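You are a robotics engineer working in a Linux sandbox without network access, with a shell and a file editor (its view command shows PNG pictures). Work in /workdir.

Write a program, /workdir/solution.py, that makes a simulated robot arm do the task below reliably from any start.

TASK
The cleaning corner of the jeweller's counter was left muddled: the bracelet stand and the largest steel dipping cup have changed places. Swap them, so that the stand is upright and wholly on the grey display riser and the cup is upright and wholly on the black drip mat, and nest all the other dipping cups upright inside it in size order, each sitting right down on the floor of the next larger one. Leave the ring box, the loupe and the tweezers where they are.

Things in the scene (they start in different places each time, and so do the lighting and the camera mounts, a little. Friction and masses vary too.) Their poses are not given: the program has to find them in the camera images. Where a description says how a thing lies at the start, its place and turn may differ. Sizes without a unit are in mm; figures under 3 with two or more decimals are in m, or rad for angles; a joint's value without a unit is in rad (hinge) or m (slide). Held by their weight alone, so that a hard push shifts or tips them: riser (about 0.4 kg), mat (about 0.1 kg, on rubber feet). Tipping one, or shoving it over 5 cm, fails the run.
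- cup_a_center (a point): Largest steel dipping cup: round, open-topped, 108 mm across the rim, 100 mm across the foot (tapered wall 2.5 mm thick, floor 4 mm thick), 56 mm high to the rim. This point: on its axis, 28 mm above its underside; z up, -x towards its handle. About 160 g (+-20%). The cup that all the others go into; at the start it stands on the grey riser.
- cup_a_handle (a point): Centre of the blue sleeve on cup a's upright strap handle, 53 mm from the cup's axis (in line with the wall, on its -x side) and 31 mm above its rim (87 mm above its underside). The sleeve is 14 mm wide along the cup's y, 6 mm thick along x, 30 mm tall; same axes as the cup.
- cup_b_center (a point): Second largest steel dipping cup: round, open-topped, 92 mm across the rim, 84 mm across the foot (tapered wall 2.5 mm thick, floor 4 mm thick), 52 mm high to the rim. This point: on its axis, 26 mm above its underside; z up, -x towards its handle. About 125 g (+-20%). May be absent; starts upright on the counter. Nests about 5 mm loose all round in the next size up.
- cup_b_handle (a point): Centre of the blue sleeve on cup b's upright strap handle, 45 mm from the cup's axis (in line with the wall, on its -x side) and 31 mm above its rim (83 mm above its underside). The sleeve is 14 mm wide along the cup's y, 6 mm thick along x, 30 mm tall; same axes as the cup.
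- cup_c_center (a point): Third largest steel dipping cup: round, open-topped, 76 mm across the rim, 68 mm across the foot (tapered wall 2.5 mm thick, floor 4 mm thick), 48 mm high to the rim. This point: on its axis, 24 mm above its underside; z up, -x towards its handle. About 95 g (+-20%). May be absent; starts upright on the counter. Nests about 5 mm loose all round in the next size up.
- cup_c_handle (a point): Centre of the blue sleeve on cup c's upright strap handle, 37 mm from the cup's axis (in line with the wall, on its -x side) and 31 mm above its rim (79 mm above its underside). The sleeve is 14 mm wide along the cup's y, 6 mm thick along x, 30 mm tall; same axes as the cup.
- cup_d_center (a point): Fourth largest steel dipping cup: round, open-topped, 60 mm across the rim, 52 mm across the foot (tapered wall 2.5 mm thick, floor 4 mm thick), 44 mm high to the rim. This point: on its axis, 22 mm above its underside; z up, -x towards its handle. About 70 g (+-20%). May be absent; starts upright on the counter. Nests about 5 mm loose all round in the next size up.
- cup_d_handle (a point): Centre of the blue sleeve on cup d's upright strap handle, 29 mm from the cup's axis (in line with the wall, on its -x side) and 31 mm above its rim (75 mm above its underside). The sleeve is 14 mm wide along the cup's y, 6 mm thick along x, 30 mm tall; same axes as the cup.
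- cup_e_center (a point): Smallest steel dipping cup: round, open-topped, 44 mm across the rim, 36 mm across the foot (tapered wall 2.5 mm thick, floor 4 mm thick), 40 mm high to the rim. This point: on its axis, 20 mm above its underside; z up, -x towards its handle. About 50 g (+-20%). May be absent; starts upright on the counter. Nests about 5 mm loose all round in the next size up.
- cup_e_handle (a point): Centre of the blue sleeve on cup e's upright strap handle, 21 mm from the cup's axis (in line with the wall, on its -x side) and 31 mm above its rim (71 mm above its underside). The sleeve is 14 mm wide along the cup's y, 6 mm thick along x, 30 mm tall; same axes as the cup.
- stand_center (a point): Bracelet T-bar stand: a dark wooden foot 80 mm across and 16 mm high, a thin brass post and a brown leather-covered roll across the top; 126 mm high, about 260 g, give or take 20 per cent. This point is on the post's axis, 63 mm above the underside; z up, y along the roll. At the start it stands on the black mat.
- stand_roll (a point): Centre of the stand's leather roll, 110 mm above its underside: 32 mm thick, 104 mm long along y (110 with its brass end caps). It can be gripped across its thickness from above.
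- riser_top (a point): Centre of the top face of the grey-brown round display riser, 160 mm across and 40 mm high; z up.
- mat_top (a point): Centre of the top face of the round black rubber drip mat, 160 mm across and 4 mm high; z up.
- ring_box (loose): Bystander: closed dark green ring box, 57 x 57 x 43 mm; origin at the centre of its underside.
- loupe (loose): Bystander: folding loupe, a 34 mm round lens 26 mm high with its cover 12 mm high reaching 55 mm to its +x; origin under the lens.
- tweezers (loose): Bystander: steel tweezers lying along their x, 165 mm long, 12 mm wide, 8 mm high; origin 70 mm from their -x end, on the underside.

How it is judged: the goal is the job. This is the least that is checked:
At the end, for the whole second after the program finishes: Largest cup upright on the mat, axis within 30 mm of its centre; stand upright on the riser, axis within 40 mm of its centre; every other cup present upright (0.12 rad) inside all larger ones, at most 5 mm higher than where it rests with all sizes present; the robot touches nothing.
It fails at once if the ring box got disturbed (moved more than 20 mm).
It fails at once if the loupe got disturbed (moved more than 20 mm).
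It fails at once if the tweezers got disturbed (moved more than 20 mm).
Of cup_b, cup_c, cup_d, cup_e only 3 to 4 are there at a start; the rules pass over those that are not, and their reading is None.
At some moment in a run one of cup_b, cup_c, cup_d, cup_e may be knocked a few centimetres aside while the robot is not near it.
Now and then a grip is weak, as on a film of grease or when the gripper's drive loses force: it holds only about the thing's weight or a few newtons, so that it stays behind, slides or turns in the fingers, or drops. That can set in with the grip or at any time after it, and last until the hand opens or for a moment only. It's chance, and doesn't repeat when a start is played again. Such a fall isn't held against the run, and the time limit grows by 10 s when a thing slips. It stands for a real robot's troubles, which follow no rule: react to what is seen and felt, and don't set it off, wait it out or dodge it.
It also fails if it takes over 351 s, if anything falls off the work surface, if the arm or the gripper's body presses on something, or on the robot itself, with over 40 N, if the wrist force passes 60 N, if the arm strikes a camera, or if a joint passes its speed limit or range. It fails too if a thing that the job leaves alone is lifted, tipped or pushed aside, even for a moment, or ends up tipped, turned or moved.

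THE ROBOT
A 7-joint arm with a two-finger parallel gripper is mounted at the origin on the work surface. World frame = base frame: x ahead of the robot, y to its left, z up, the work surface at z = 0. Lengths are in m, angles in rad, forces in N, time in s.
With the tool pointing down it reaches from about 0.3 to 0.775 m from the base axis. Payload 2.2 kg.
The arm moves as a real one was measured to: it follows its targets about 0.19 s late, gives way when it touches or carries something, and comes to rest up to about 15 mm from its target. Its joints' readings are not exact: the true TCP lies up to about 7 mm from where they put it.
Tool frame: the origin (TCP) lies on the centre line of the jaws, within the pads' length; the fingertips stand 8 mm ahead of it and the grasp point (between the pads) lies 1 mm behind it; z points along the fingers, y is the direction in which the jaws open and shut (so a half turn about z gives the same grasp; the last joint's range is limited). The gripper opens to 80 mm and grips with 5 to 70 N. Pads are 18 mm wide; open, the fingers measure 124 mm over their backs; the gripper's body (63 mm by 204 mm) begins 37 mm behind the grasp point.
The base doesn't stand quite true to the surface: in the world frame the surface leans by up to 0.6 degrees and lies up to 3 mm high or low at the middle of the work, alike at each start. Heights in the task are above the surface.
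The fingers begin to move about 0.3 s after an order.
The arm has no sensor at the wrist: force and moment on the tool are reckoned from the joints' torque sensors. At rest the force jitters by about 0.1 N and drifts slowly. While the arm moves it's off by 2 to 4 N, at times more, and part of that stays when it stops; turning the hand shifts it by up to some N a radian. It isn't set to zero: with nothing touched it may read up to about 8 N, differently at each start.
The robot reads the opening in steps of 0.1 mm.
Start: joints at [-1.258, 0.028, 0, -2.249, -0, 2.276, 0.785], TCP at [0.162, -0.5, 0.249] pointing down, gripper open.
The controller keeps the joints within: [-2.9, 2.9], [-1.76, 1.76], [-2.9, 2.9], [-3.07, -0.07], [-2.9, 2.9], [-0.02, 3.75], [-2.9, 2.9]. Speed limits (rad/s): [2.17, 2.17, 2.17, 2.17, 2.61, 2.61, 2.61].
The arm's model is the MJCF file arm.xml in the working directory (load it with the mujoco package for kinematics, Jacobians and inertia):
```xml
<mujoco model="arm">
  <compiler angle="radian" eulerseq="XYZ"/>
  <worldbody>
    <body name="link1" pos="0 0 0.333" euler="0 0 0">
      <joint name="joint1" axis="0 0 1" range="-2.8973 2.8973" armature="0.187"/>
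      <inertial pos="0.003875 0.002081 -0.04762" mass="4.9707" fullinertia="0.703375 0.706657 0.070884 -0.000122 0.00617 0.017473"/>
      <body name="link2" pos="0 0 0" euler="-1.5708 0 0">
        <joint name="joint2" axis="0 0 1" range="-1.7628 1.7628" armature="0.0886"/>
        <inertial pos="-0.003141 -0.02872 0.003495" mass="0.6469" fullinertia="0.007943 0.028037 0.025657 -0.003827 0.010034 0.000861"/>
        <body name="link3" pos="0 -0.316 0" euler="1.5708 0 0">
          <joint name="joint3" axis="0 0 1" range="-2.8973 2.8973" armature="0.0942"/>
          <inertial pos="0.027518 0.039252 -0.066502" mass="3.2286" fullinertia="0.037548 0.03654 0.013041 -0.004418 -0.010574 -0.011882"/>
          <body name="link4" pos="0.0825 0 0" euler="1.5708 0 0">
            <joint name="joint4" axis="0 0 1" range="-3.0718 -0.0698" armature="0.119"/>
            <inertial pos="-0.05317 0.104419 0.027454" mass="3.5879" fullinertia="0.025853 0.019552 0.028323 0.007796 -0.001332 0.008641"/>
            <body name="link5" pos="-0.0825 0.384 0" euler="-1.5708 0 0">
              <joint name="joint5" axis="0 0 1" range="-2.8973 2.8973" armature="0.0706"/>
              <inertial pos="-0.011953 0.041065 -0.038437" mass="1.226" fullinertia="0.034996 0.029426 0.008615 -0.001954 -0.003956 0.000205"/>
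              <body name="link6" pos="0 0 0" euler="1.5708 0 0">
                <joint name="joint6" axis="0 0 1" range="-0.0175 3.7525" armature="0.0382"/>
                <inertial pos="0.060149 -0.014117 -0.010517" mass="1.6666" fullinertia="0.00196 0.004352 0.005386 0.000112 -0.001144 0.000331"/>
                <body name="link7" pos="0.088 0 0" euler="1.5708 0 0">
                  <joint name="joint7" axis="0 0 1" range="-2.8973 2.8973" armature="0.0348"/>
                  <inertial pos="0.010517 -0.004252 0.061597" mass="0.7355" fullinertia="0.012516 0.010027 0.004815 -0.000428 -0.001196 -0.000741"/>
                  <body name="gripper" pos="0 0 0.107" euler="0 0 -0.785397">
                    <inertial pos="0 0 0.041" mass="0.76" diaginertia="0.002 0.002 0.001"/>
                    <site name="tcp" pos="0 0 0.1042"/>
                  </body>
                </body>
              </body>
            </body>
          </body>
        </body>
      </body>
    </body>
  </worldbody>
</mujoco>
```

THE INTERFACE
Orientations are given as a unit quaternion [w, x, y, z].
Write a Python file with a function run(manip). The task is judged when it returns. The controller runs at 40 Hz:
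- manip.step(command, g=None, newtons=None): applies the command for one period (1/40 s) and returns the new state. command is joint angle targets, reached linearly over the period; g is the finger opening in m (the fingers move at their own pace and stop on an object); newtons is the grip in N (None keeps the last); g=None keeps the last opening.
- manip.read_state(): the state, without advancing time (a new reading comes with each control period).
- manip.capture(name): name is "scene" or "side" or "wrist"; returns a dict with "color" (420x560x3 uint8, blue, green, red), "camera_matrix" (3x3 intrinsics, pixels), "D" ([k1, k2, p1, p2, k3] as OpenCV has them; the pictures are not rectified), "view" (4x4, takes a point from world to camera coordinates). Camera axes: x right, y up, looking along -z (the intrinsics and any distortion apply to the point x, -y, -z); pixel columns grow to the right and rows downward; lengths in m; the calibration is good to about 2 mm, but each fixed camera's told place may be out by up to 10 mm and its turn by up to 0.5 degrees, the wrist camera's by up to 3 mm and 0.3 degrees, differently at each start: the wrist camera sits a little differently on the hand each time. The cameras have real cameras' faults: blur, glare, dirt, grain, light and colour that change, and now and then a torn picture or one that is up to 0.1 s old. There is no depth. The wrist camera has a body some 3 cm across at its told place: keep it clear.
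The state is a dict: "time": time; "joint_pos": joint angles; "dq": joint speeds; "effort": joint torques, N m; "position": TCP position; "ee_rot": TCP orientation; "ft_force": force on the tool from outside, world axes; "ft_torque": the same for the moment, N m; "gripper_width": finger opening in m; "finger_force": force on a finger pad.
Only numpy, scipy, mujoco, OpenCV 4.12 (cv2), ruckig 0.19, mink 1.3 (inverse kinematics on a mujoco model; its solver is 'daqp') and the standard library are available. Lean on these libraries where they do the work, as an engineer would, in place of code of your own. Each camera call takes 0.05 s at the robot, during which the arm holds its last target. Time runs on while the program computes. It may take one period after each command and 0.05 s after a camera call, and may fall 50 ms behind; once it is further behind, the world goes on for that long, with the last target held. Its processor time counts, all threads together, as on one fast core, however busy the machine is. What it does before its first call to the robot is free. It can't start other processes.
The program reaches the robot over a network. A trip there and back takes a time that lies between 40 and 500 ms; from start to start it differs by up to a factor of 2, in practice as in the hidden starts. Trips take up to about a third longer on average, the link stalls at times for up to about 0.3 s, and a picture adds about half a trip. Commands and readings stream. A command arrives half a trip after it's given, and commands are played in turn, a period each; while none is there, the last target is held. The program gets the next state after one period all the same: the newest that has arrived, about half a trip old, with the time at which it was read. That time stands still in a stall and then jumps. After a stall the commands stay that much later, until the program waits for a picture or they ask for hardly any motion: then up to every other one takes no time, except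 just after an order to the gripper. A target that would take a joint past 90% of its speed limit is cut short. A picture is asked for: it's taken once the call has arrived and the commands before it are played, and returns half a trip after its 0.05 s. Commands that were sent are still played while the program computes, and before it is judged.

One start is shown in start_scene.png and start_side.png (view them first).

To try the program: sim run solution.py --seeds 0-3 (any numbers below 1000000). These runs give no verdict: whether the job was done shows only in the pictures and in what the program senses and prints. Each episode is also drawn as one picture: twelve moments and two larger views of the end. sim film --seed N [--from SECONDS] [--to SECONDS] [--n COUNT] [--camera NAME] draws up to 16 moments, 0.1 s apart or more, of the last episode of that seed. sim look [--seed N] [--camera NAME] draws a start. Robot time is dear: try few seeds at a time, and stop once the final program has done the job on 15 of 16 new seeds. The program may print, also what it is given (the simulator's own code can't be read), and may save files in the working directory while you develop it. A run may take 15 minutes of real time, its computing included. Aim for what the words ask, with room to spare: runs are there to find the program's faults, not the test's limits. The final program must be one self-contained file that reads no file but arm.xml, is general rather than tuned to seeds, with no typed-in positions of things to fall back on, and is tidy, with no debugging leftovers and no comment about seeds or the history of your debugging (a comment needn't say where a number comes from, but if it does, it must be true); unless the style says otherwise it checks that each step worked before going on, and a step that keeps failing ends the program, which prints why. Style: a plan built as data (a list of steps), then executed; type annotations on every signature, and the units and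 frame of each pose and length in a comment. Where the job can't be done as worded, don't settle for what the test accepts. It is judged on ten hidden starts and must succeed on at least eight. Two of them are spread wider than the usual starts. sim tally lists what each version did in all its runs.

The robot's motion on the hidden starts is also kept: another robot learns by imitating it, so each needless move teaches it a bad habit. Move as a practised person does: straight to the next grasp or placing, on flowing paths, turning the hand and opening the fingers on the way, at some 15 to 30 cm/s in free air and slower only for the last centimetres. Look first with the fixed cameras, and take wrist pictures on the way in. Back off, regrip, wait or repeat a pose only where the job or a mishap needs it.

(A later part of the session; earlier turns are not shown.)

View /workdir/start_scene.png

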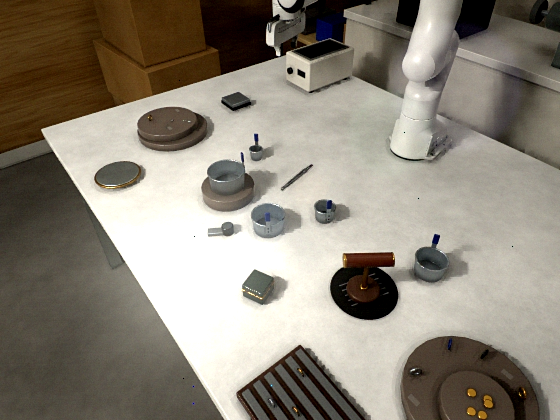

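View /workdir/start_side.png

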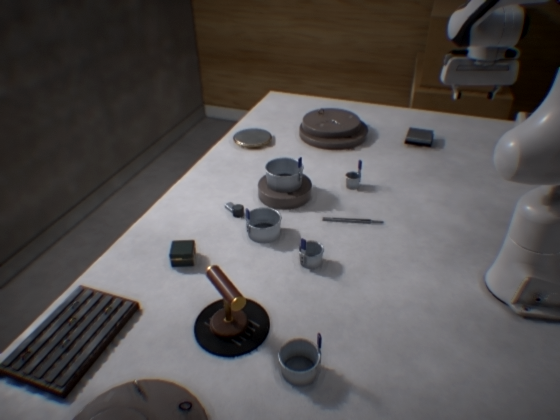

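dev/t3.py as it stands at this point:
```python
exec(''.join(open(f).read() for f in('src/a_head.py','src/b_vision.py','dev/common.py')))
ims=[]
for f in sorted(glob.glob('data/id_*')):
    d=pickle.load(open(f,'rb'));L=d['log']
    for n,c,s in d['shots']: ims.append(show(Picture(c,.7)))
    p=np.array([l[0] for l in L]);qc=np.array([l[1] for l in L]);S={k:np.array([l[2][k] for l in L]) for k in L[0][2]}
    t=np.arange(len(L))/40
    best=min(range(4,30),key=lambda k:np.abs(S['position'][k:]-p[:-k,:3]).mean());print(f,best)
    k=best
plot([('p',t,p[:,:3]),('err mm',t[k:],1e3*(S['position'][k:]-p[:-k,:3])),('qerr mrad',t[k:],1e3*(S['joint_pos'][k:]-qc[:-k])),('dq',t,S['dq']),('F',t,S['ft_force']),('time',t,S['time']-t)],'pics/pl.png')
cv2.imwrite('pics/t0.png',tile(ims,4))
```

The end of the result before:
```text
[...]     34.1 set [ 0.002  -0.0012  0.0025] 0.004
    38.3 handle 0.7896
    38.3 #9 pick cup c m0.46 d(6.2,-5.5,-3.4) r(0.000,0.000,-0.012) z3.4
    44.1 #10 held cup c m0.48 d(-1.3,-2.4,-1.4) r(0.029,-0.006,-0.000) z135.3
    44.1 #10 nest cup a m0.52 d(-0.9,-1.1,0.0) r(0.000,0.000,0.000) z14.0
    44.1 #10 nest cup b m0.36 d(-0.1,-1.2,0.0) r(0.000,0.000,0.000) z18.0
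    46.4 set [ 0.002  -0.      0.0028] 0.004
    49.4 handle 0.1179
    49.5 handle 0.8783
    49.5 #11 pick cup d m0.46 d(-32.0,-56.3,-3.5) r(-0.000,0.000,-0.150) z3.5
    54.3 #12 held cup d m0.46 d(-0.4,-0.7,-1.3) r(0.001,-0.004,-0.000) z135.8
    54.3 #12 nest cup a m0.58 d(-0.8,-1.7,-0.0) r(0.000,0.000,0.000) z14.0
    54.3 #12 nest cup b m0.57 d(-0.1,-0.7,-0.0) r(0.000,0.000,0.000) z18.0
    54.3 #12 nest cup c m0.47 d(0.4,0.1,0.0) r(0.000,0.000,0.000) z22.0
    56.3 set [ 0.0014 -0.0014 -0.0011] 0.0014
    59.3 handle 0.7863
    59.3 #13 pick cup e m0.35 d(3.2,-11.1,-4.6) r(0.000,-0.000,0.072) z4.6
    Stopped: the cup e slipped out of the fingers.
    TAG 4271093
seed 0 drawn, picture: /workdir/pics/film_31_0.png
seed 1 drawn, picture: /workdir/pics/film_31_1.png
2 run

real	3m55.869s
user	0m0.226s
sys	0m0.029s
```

```bash
cd /workdir; cat > dev/view.py <<'E'
exec(''.join(open(f).read() for f in sorted(__import__('glob').glob('src/*.py'))+['dev/common.py']))
SH={x.name:x for x in CUPS+(STAND,MAT,RISER)}
def wv(R,i): n,c,st,k=R['shots'][i];return WristView(c,R['mounts'],st['gripper_width'])
def wout(sh): return joined(rim_outline(sh),depth_outline(sh),sleeve_outline(sh)) if sh.is_cup else full(sh) if sh is STAND else body_outline(sh,30)
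if __name__=='__main__':
    R=pickle.load(open(f'data/run{sys.argv[1]}.pkl','rb'));ims=[]
    idx=[int(x) for x in sys.argv[2].split(',')] if len(sys.argv)>2 and sys.argv[2] else [i for i,s in enumerate(R['shots']) if s[0]=='wrist'][1:]
    k=2 if len(idx)<=4 else 1
    for i in idx:
        if R['shots'][i][0]!='wrist': ims.append(show(Picture(R['shots'][i][1],.5),k));continue
        v=wv(R,i);im=show(Picture(R['shots'][i][1],.5),k)
        for kind,j,n,p,m,g in R['ev']:
            if j==i: draw(im,v.fine,rim_outline(SH[n]) if kind=='nest' else wout(SH[n]),p,(0,200,0) if kind in('nest','support') else (0,0,255),k)
        cv2.putText(im,str(i),(5,20),0,.7,(0,255,255),2);ims.append(im)
    cv2.imwrite('pics/t0.png',tile(ims,2 if k==2 else 3 if len(ims)<13 else 4))
    L=R['log'];S={k:np.array([l[2][k] for l in L]) for k in L[0][2]};H=np.array([l[3] for l in L]);TR=np.array([l[4] for l in L]);t=S['time']
    a,b=(float(sys.argv[3]),float(sys.argv[4])) if len(sys.argv)>4 else (0,1e9);m=(t>a)&(t<b)
    err=np.array([(lambda d:d[np.linalg.norm(d,axis=1).argmin()])(S['position'][i]-H[max(0,i-32):max(1,i-8),:3]) for i in range(len(L))])
    plot([(n,t[m],y[m]) for n,y in [('z',np.c_[H[:,2],S['position'][:,2]]),('speed',np.c_[np.linalg.norm(np.gradient(H[:,:3],axis=0),axis=1)*40,S['joint_pos'][:,6]/10]),('err',np.clip(err*1e3,-8,8)),('trim',TR[:,:3]*1e3),('F',S['ft_force']),('grip',np.c_[S['gripper_width']*1e3,S['finger_force']])]],'pics/pl.png')
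E
python3 dev/view.py 1
```

View /workdir/pics/t0.png

View /workdir/pics/pl.png

View /workdir/pics/film_31_1.png

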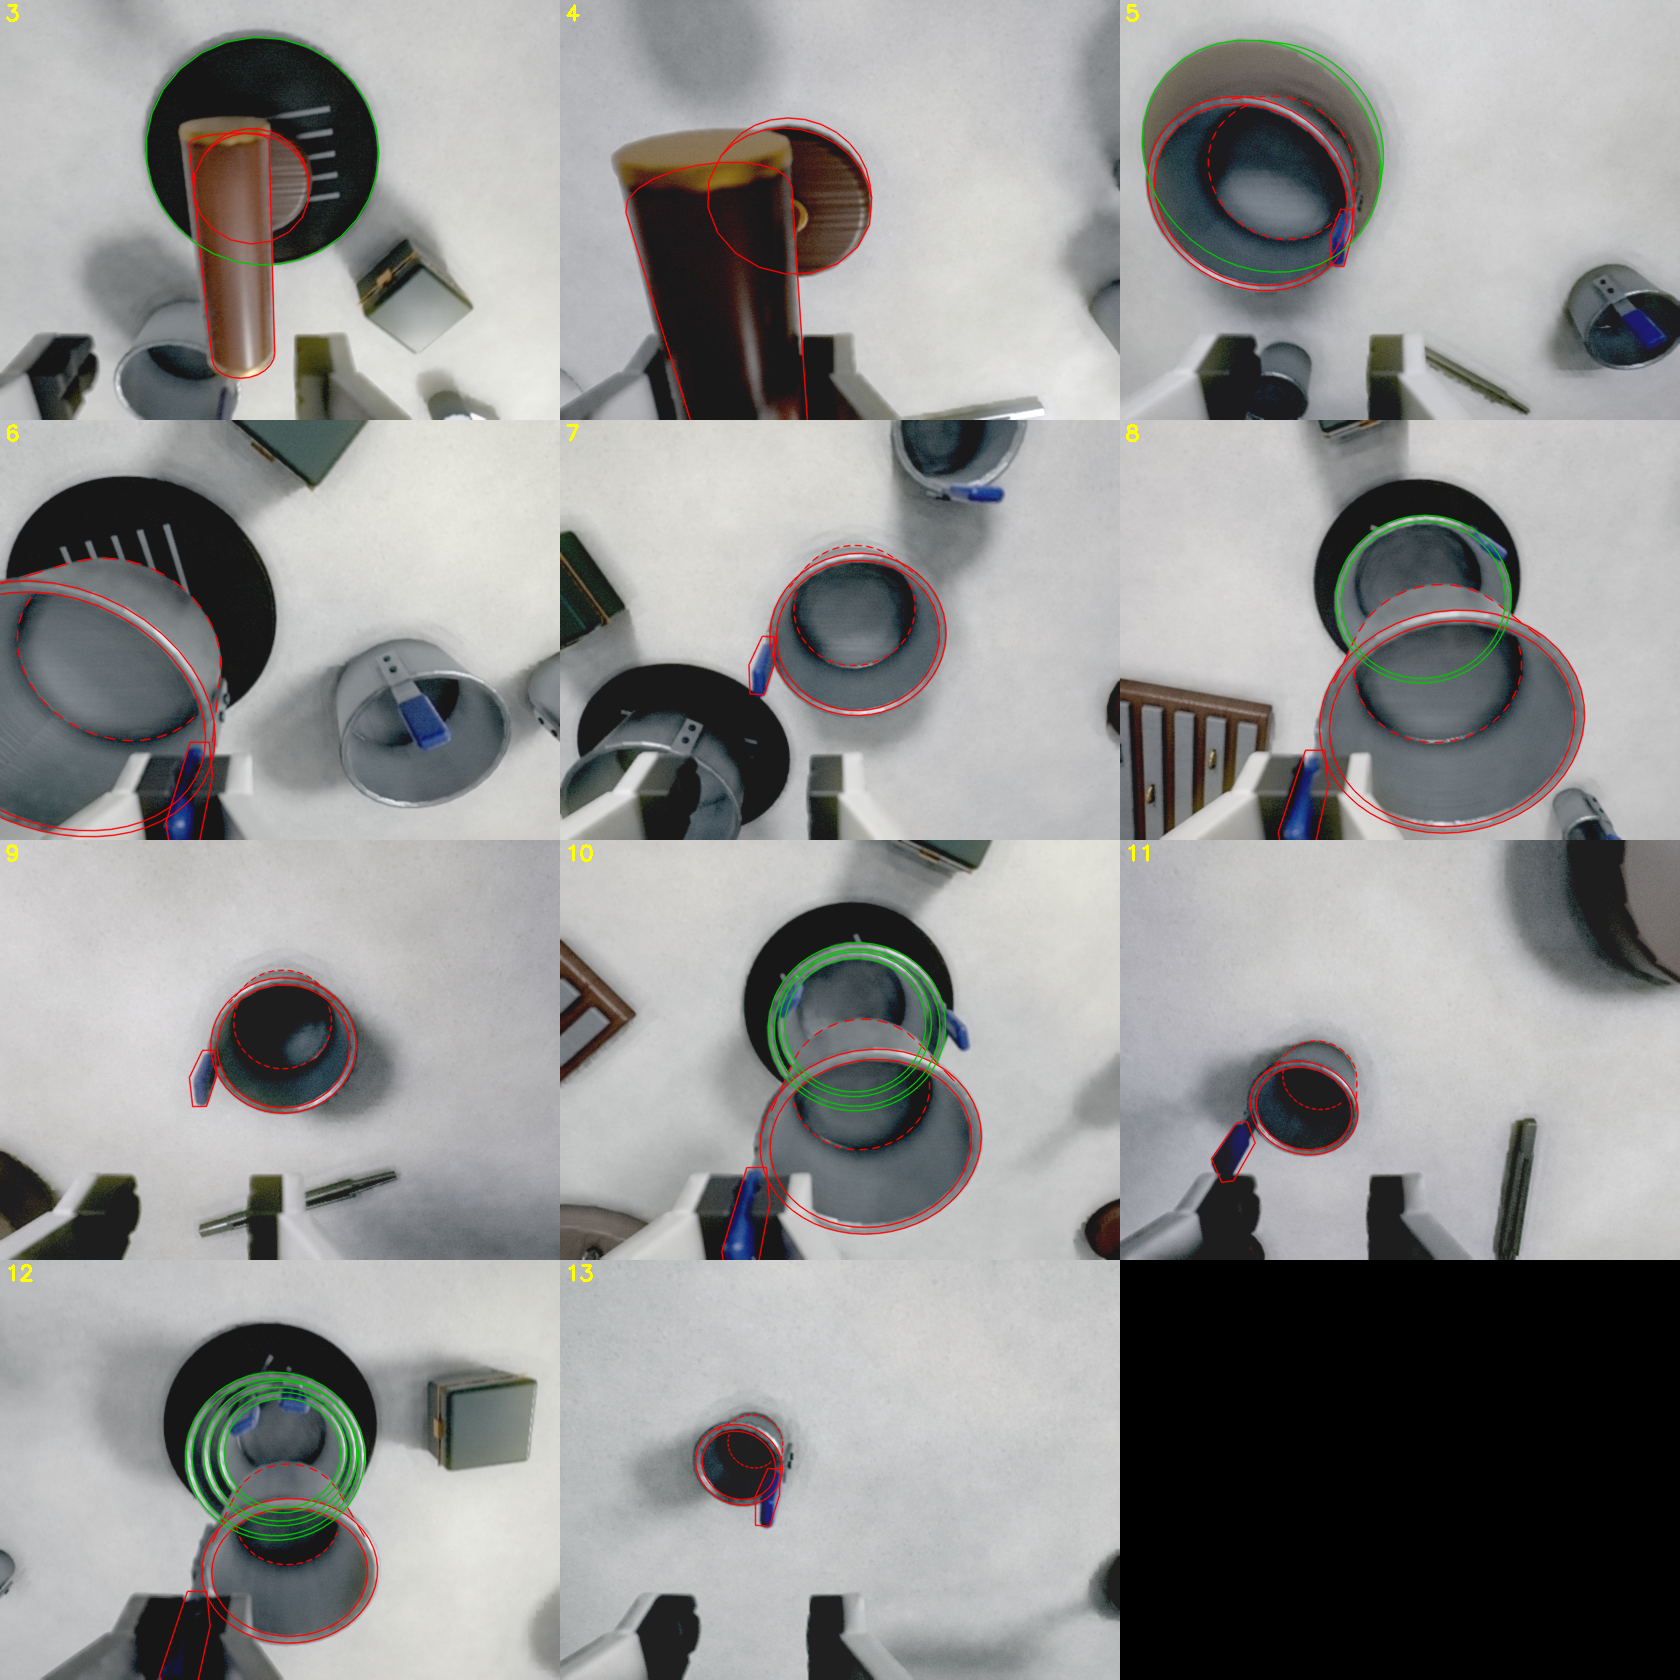

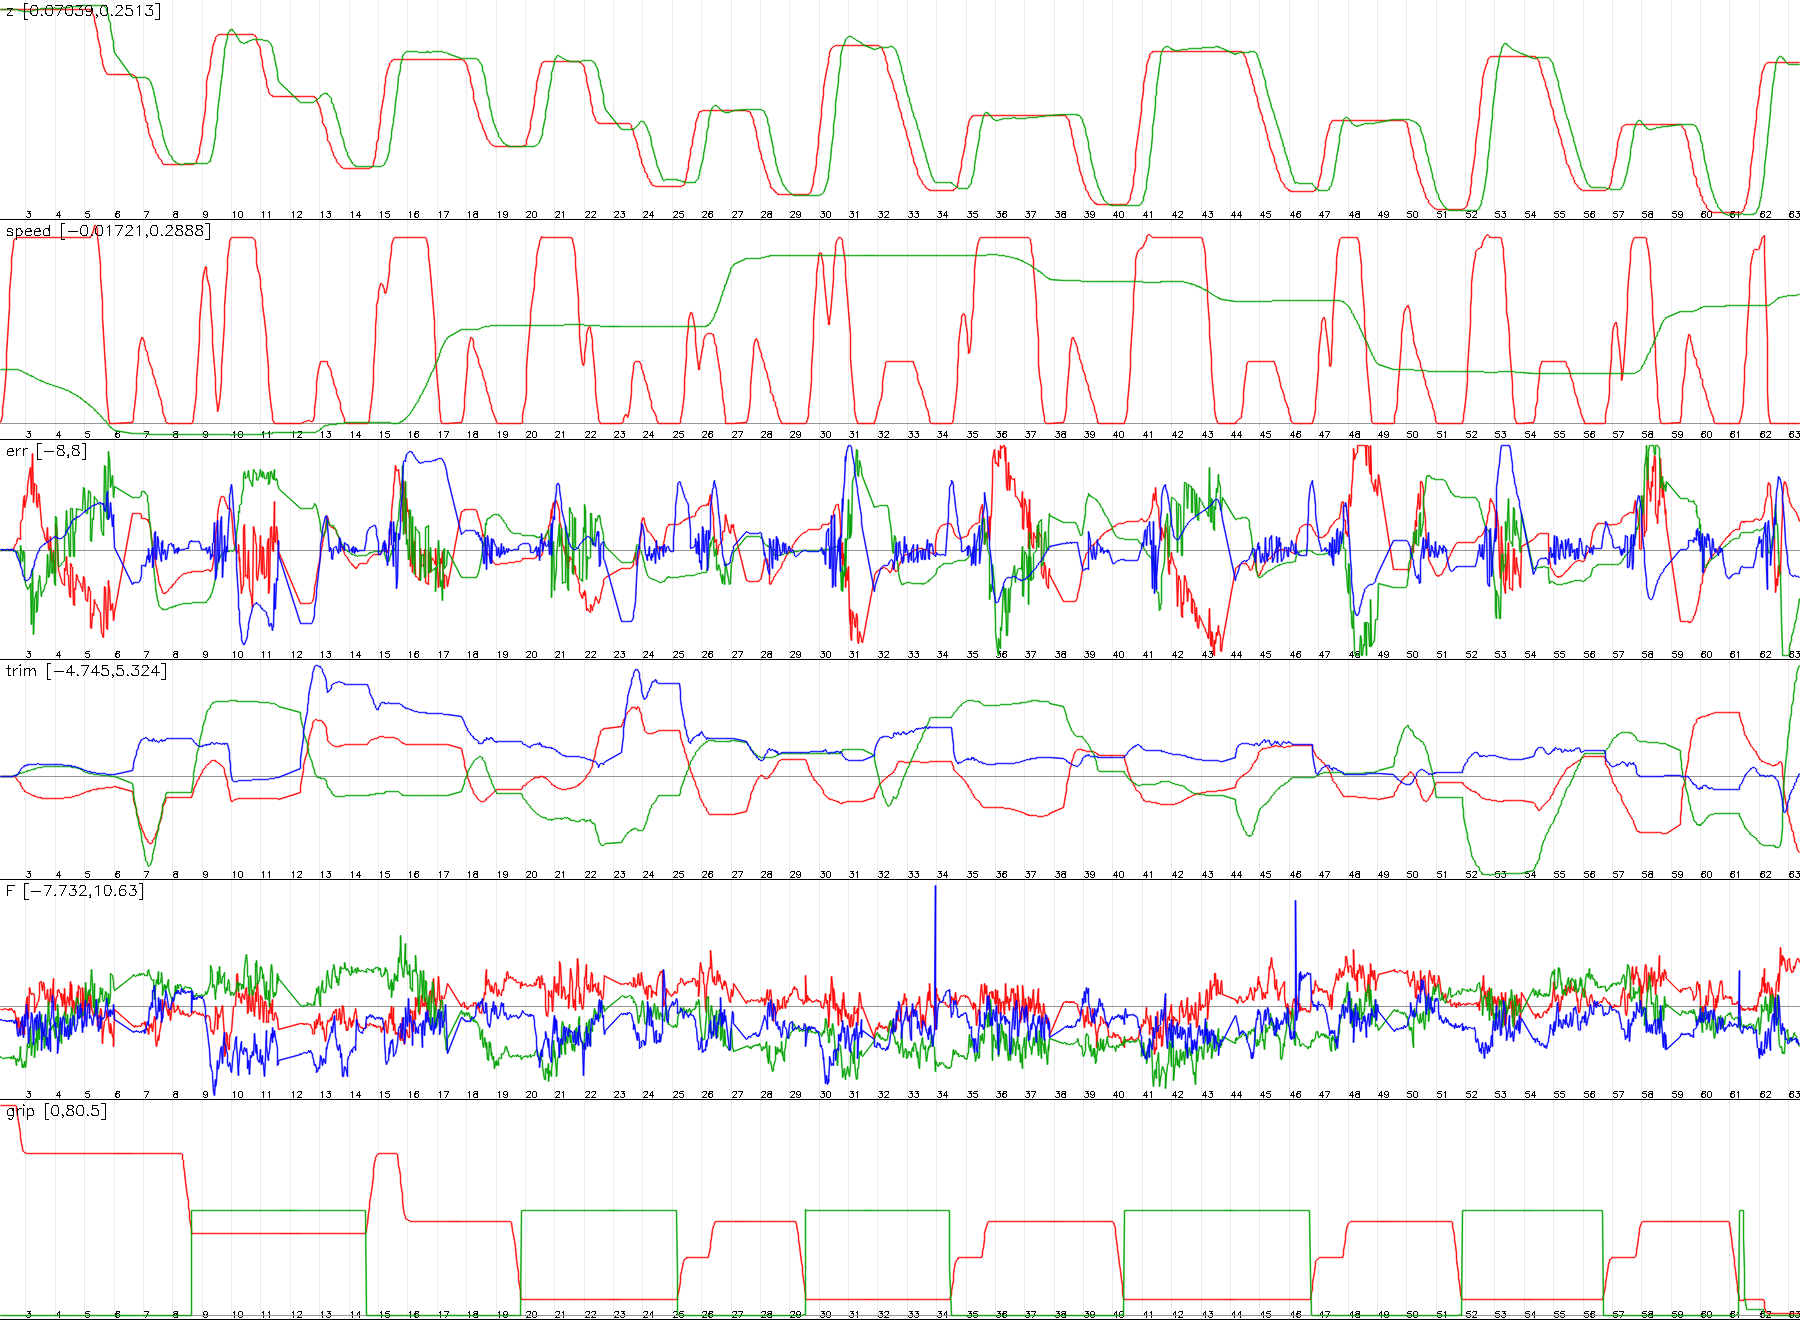

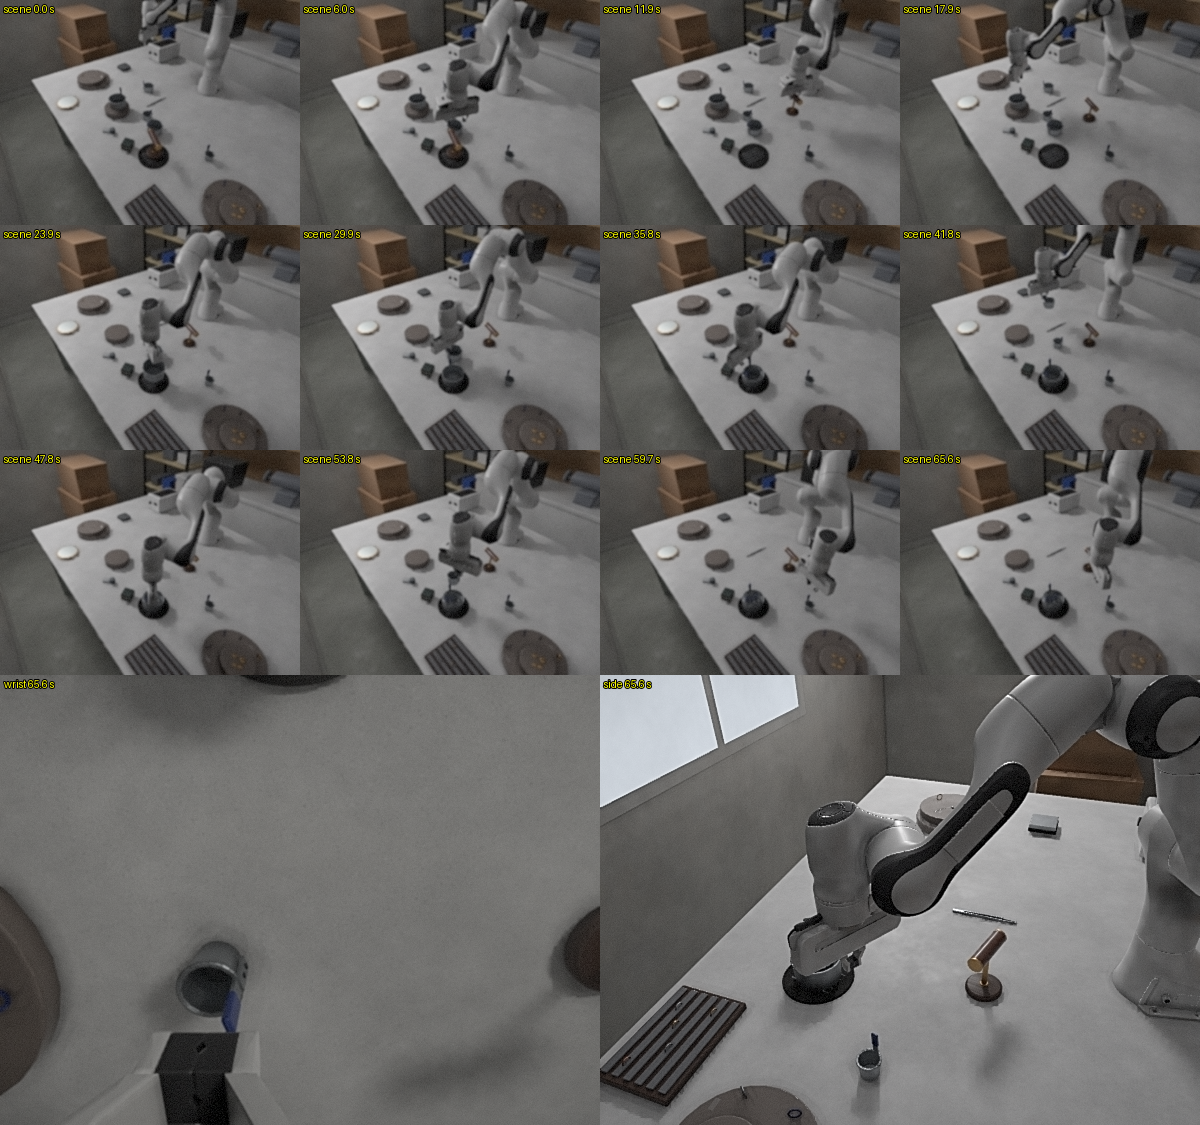

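```bash
cd /workdir; python3 dev/view.py 0 3,4,5; python3 - <<'E'
import pickle,numpy as np
np.set_printoptions(precision=4,suppress=True,linewidth=150)
R=pickle.load(open('data/run1.pkl','rb'))
for l in R['log']:
    s=l[2]
    if 60.9<s['time']<62.5: print('%.3f'%s['time'],'%.1f %.2f'%(s['gripper_width']*1e3,s['finger_force']),s['position'],l[3][:3])
print(R['mounts'][1][:3,3]-R['mounts'][0][:3,3],np.load('data/mount.npy')[1])
E
```

View /workdir/pics/t0.png

```text
60.908 36.0 0.00 [0.4756 0.3826 0.0705] [0.4746 0.3821 0.0726]
60.950 36.0 0.00 [0.4757 0.3826 0.0704] [0.4746 0.3821 0.0726]
60.975 35.6 0.00 [0.4758 0.3827 0.0704] [0.4746 0.3821 0.0726]
61.000 34.4 0.00 [0.4758 0.3827 0.0704] [0.4746 0.3821 0.0726]
61.017 33.3 0.00 [0.4758 0.3828 0.0705] [0.4746 0.3821 0.0726]
61.033 32.0 0.00 [0.4759 0.3828 0.0705] [0.4746 0.3821 0.0726]
61.058 29.8 0.00 [0.4759 0.3829 0.0706] [0.4746 0.3821 0.0726]
61.100 25.9 0.00 [0.476  0.3829 0.0707] [0.4746 0.3821 0.0726]
61.125 23.6 0.00 [0.4761 0.383  0.0707] [0.4746 0.3821 0.0726]
61.150 21.2 0.00 [0.4761 0.383  0.0707] [0.4746 0.3821 0.0726]
61.167 19.4 0.00 [0.4761 0.383  0.0708] [0.4746 0.3821 0.0726]
61.192 17.0 0.00 [0.4761 0.383  0.0708] [0.4746 0.3821 0.0726]
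61.225 13.7 0.02 [0.4762 0.383  0.0708] [0.4746 0.3821 0.0726]
61.250 11.2 0.00 [0.4762 0.383  0.0708] [0.4746 0.3821 0.0726]
61.267 9.5 0.04 [0.4762 0.383  0.0708] [0.4746 0.3821 0.0726]
61.283 7.8 0.06 [0.4762 0.383  0.0708] [0.4746 0.3821 0.0726]
61.308 5.8 40.13 [0.4762 0.383  0.0708] [0.4746 0.3821 0.0726]
61.325 5.6 39.96 [0.4763 0.3832 0.0709] [0.4746 0.3821 0.0726]
61.350 5.6 39.97 [0.4766 0.3834 0.0712] [0.4746 0.3821 0.0727]
61.392 5.6 39.98 [0.4768 0.3835 0.0713] [0.4746 0.3821 0.0728]
61.417 5.6 39.98 [0.4768 0.3835 0.0713] [0.4746 0.3821 0.0732]
61.450 5.6 39.97 [0.4768 0.3835 0.0712] [0.4746 0.3821 0.0739]
61.467 5.8 29.96 [0.4767 0.3835 0.0712] [0.4746 0.3821 0.0748]
61.483 5.9 16.86 [0.4767 0.3835 0.0712] [0.4746 0.3821 0.0761]
61.508 5.9 7.11 [0.4768 0.3835 0.0712] [0.4746 0.3821 0.0779]
61.550 6.0 2.56 [0.4768 0.3835 0.0712] [0.4746 0.3821 0.0802]
61.575 6.0 2.19 [0.4768 0.3835 0.0712] [0.4746 0.3821 0.083 ]
61.600 6.0 2.08 [0.4768 0.3835 0.0712] [0.4746 0.3821 0.0863]
61.625 6.0 2.04 [0.4768 0.3835 0.0712] [0.4746 0.3821 0.0903]
61.650 6.0 2.03 [0.4768 0.3835 0.0712] [0.4746 0.3821 0.0947]
61.667 6.0 2.02 [0.4768 0.3835 0.0712] [0.4746 0.3821 0.0996]
61.683 6.0 2.02 [0.4768 0.3835 0.0712] [0.4746 0.3821 0.1049]
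61.708 6.0 2.02 [0.4768 0.3835 0.0712] [0.4746 0.3821 0.1104]
61.750 6.0 2.02 [0.4768 0.3835 0.0712] [0.4747 0.3821 0.1163]
61.767 6.0 2.02 [0.4768 0.3835 0.0712] [0.4748 0.3819 0.1223]
61.792 6.0 2.02 [0.4768 0.3835 0.0713] [0.4751 0.3817 0.1285]
61.817 6.0 2.02 [0.4768 0.3835 0.0713] [0.4756 0.3812 0.1347]
61.850 6.0 2.02 [0.4769 0.3836 0.0717] [0.4763 0.3806 0.141 ]
61.867 6.0 2.02 [0.477  0.3836 0.0719] [0.4772 0.3797 0.1472]
61.892 6.0 2.02 [0.477  0.3837 0.0725] [0.4785 0.3785 0.1532]
61.917 6.0 2.02 [0.477  0.3837 0.0734] [0.4802 0.377  0.1591]
61.950 6.0 2.02 [0.477  0.3837 0.075 ] [0.4823 0.3751 0.1648]
61.975 6.0 2.02 [0.4769 0.3836 0.0767] [0.4847 0.3728 0.1702]
62.000 6.0 2.02 [0.4769 0.3836 0.0789] [0.4876 0.3701 0.1751]
62.017 6.0 2.02 [0.4769 0.3836 0.0806] [0.4909 0.367  0.1797]
62.042 6.0 2.02 [0.4769 0.3836 0.0836] [0.4946 0.3637 0.1839]
62.067 6.0 2.02 [0.477  0.3837 0.0871] [0.4986 0.36   0.1876]
62.083 6.0 2.02 [0.477  0.3837 0.0898] [0.5028 0.356  0.1908]
62.108 6.0 2.02 [0.4771 0.3838 0.0942] [0.5073 0.3519 0.1936]
62.142 5.9 2.02 [0.4773 0.3839 0.1008] [0.512  0.3475 0.196 ]
62.167 5.2 0.00 [0.4775 0.3838 0.1063] [0.5168 0.3431 0.198 ]
62.192 3.0 0.00 [0.4779 0.3836 0.1122] [0.5217 0.3386 0.1995]
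62.217 1.9 0.00 [0.4783 0.3833 0.1184] [0.5256 0.3349 0.2004]
62.250 0.9 0.00 [0.4791 0.3826 0.1272] [0.5289 0.3319 0.201 ]
62.267 0.6 0.00 [0.4797 0.3821 0.1317] [0.5315 0.3295 0.2014]
62.267 0.6 0.00 [0.4797 0.3821 0.1317] [0.5334 0.3277 0.2015]
62.283 0.4 0.00 [0.4803 0.3815 0.1363] [0.5345 0.3266 0.2017]
62.308 0.4 0.00 [0.4814 0.3804 0.1432] [0.535  0.3262 0.2017]
62.367 0.4 0.00 [0.4851 0.3767 0.1592] [0.535  0.3262 0.2017]
62.383 0.4 0.00 [0.4864 0.3753 0.1636] [0.535  0.3262 0.2017]
62.408 0.4 0.00 [0.4886 0.3729 0.17  ] [0.535  0.3262 0.2017]
62.450 0.4 0.00 [0.493  0.368  0.1799] [0.535  0.3262 0.2017]
62.475 0.4 0.00 [0.4961 0.3646 0.1852] [0.535  0.3262 0.2017]
[ 0.0015  0.0021 -0.0016] [-0.0019 -0.0023  0.0017]
```

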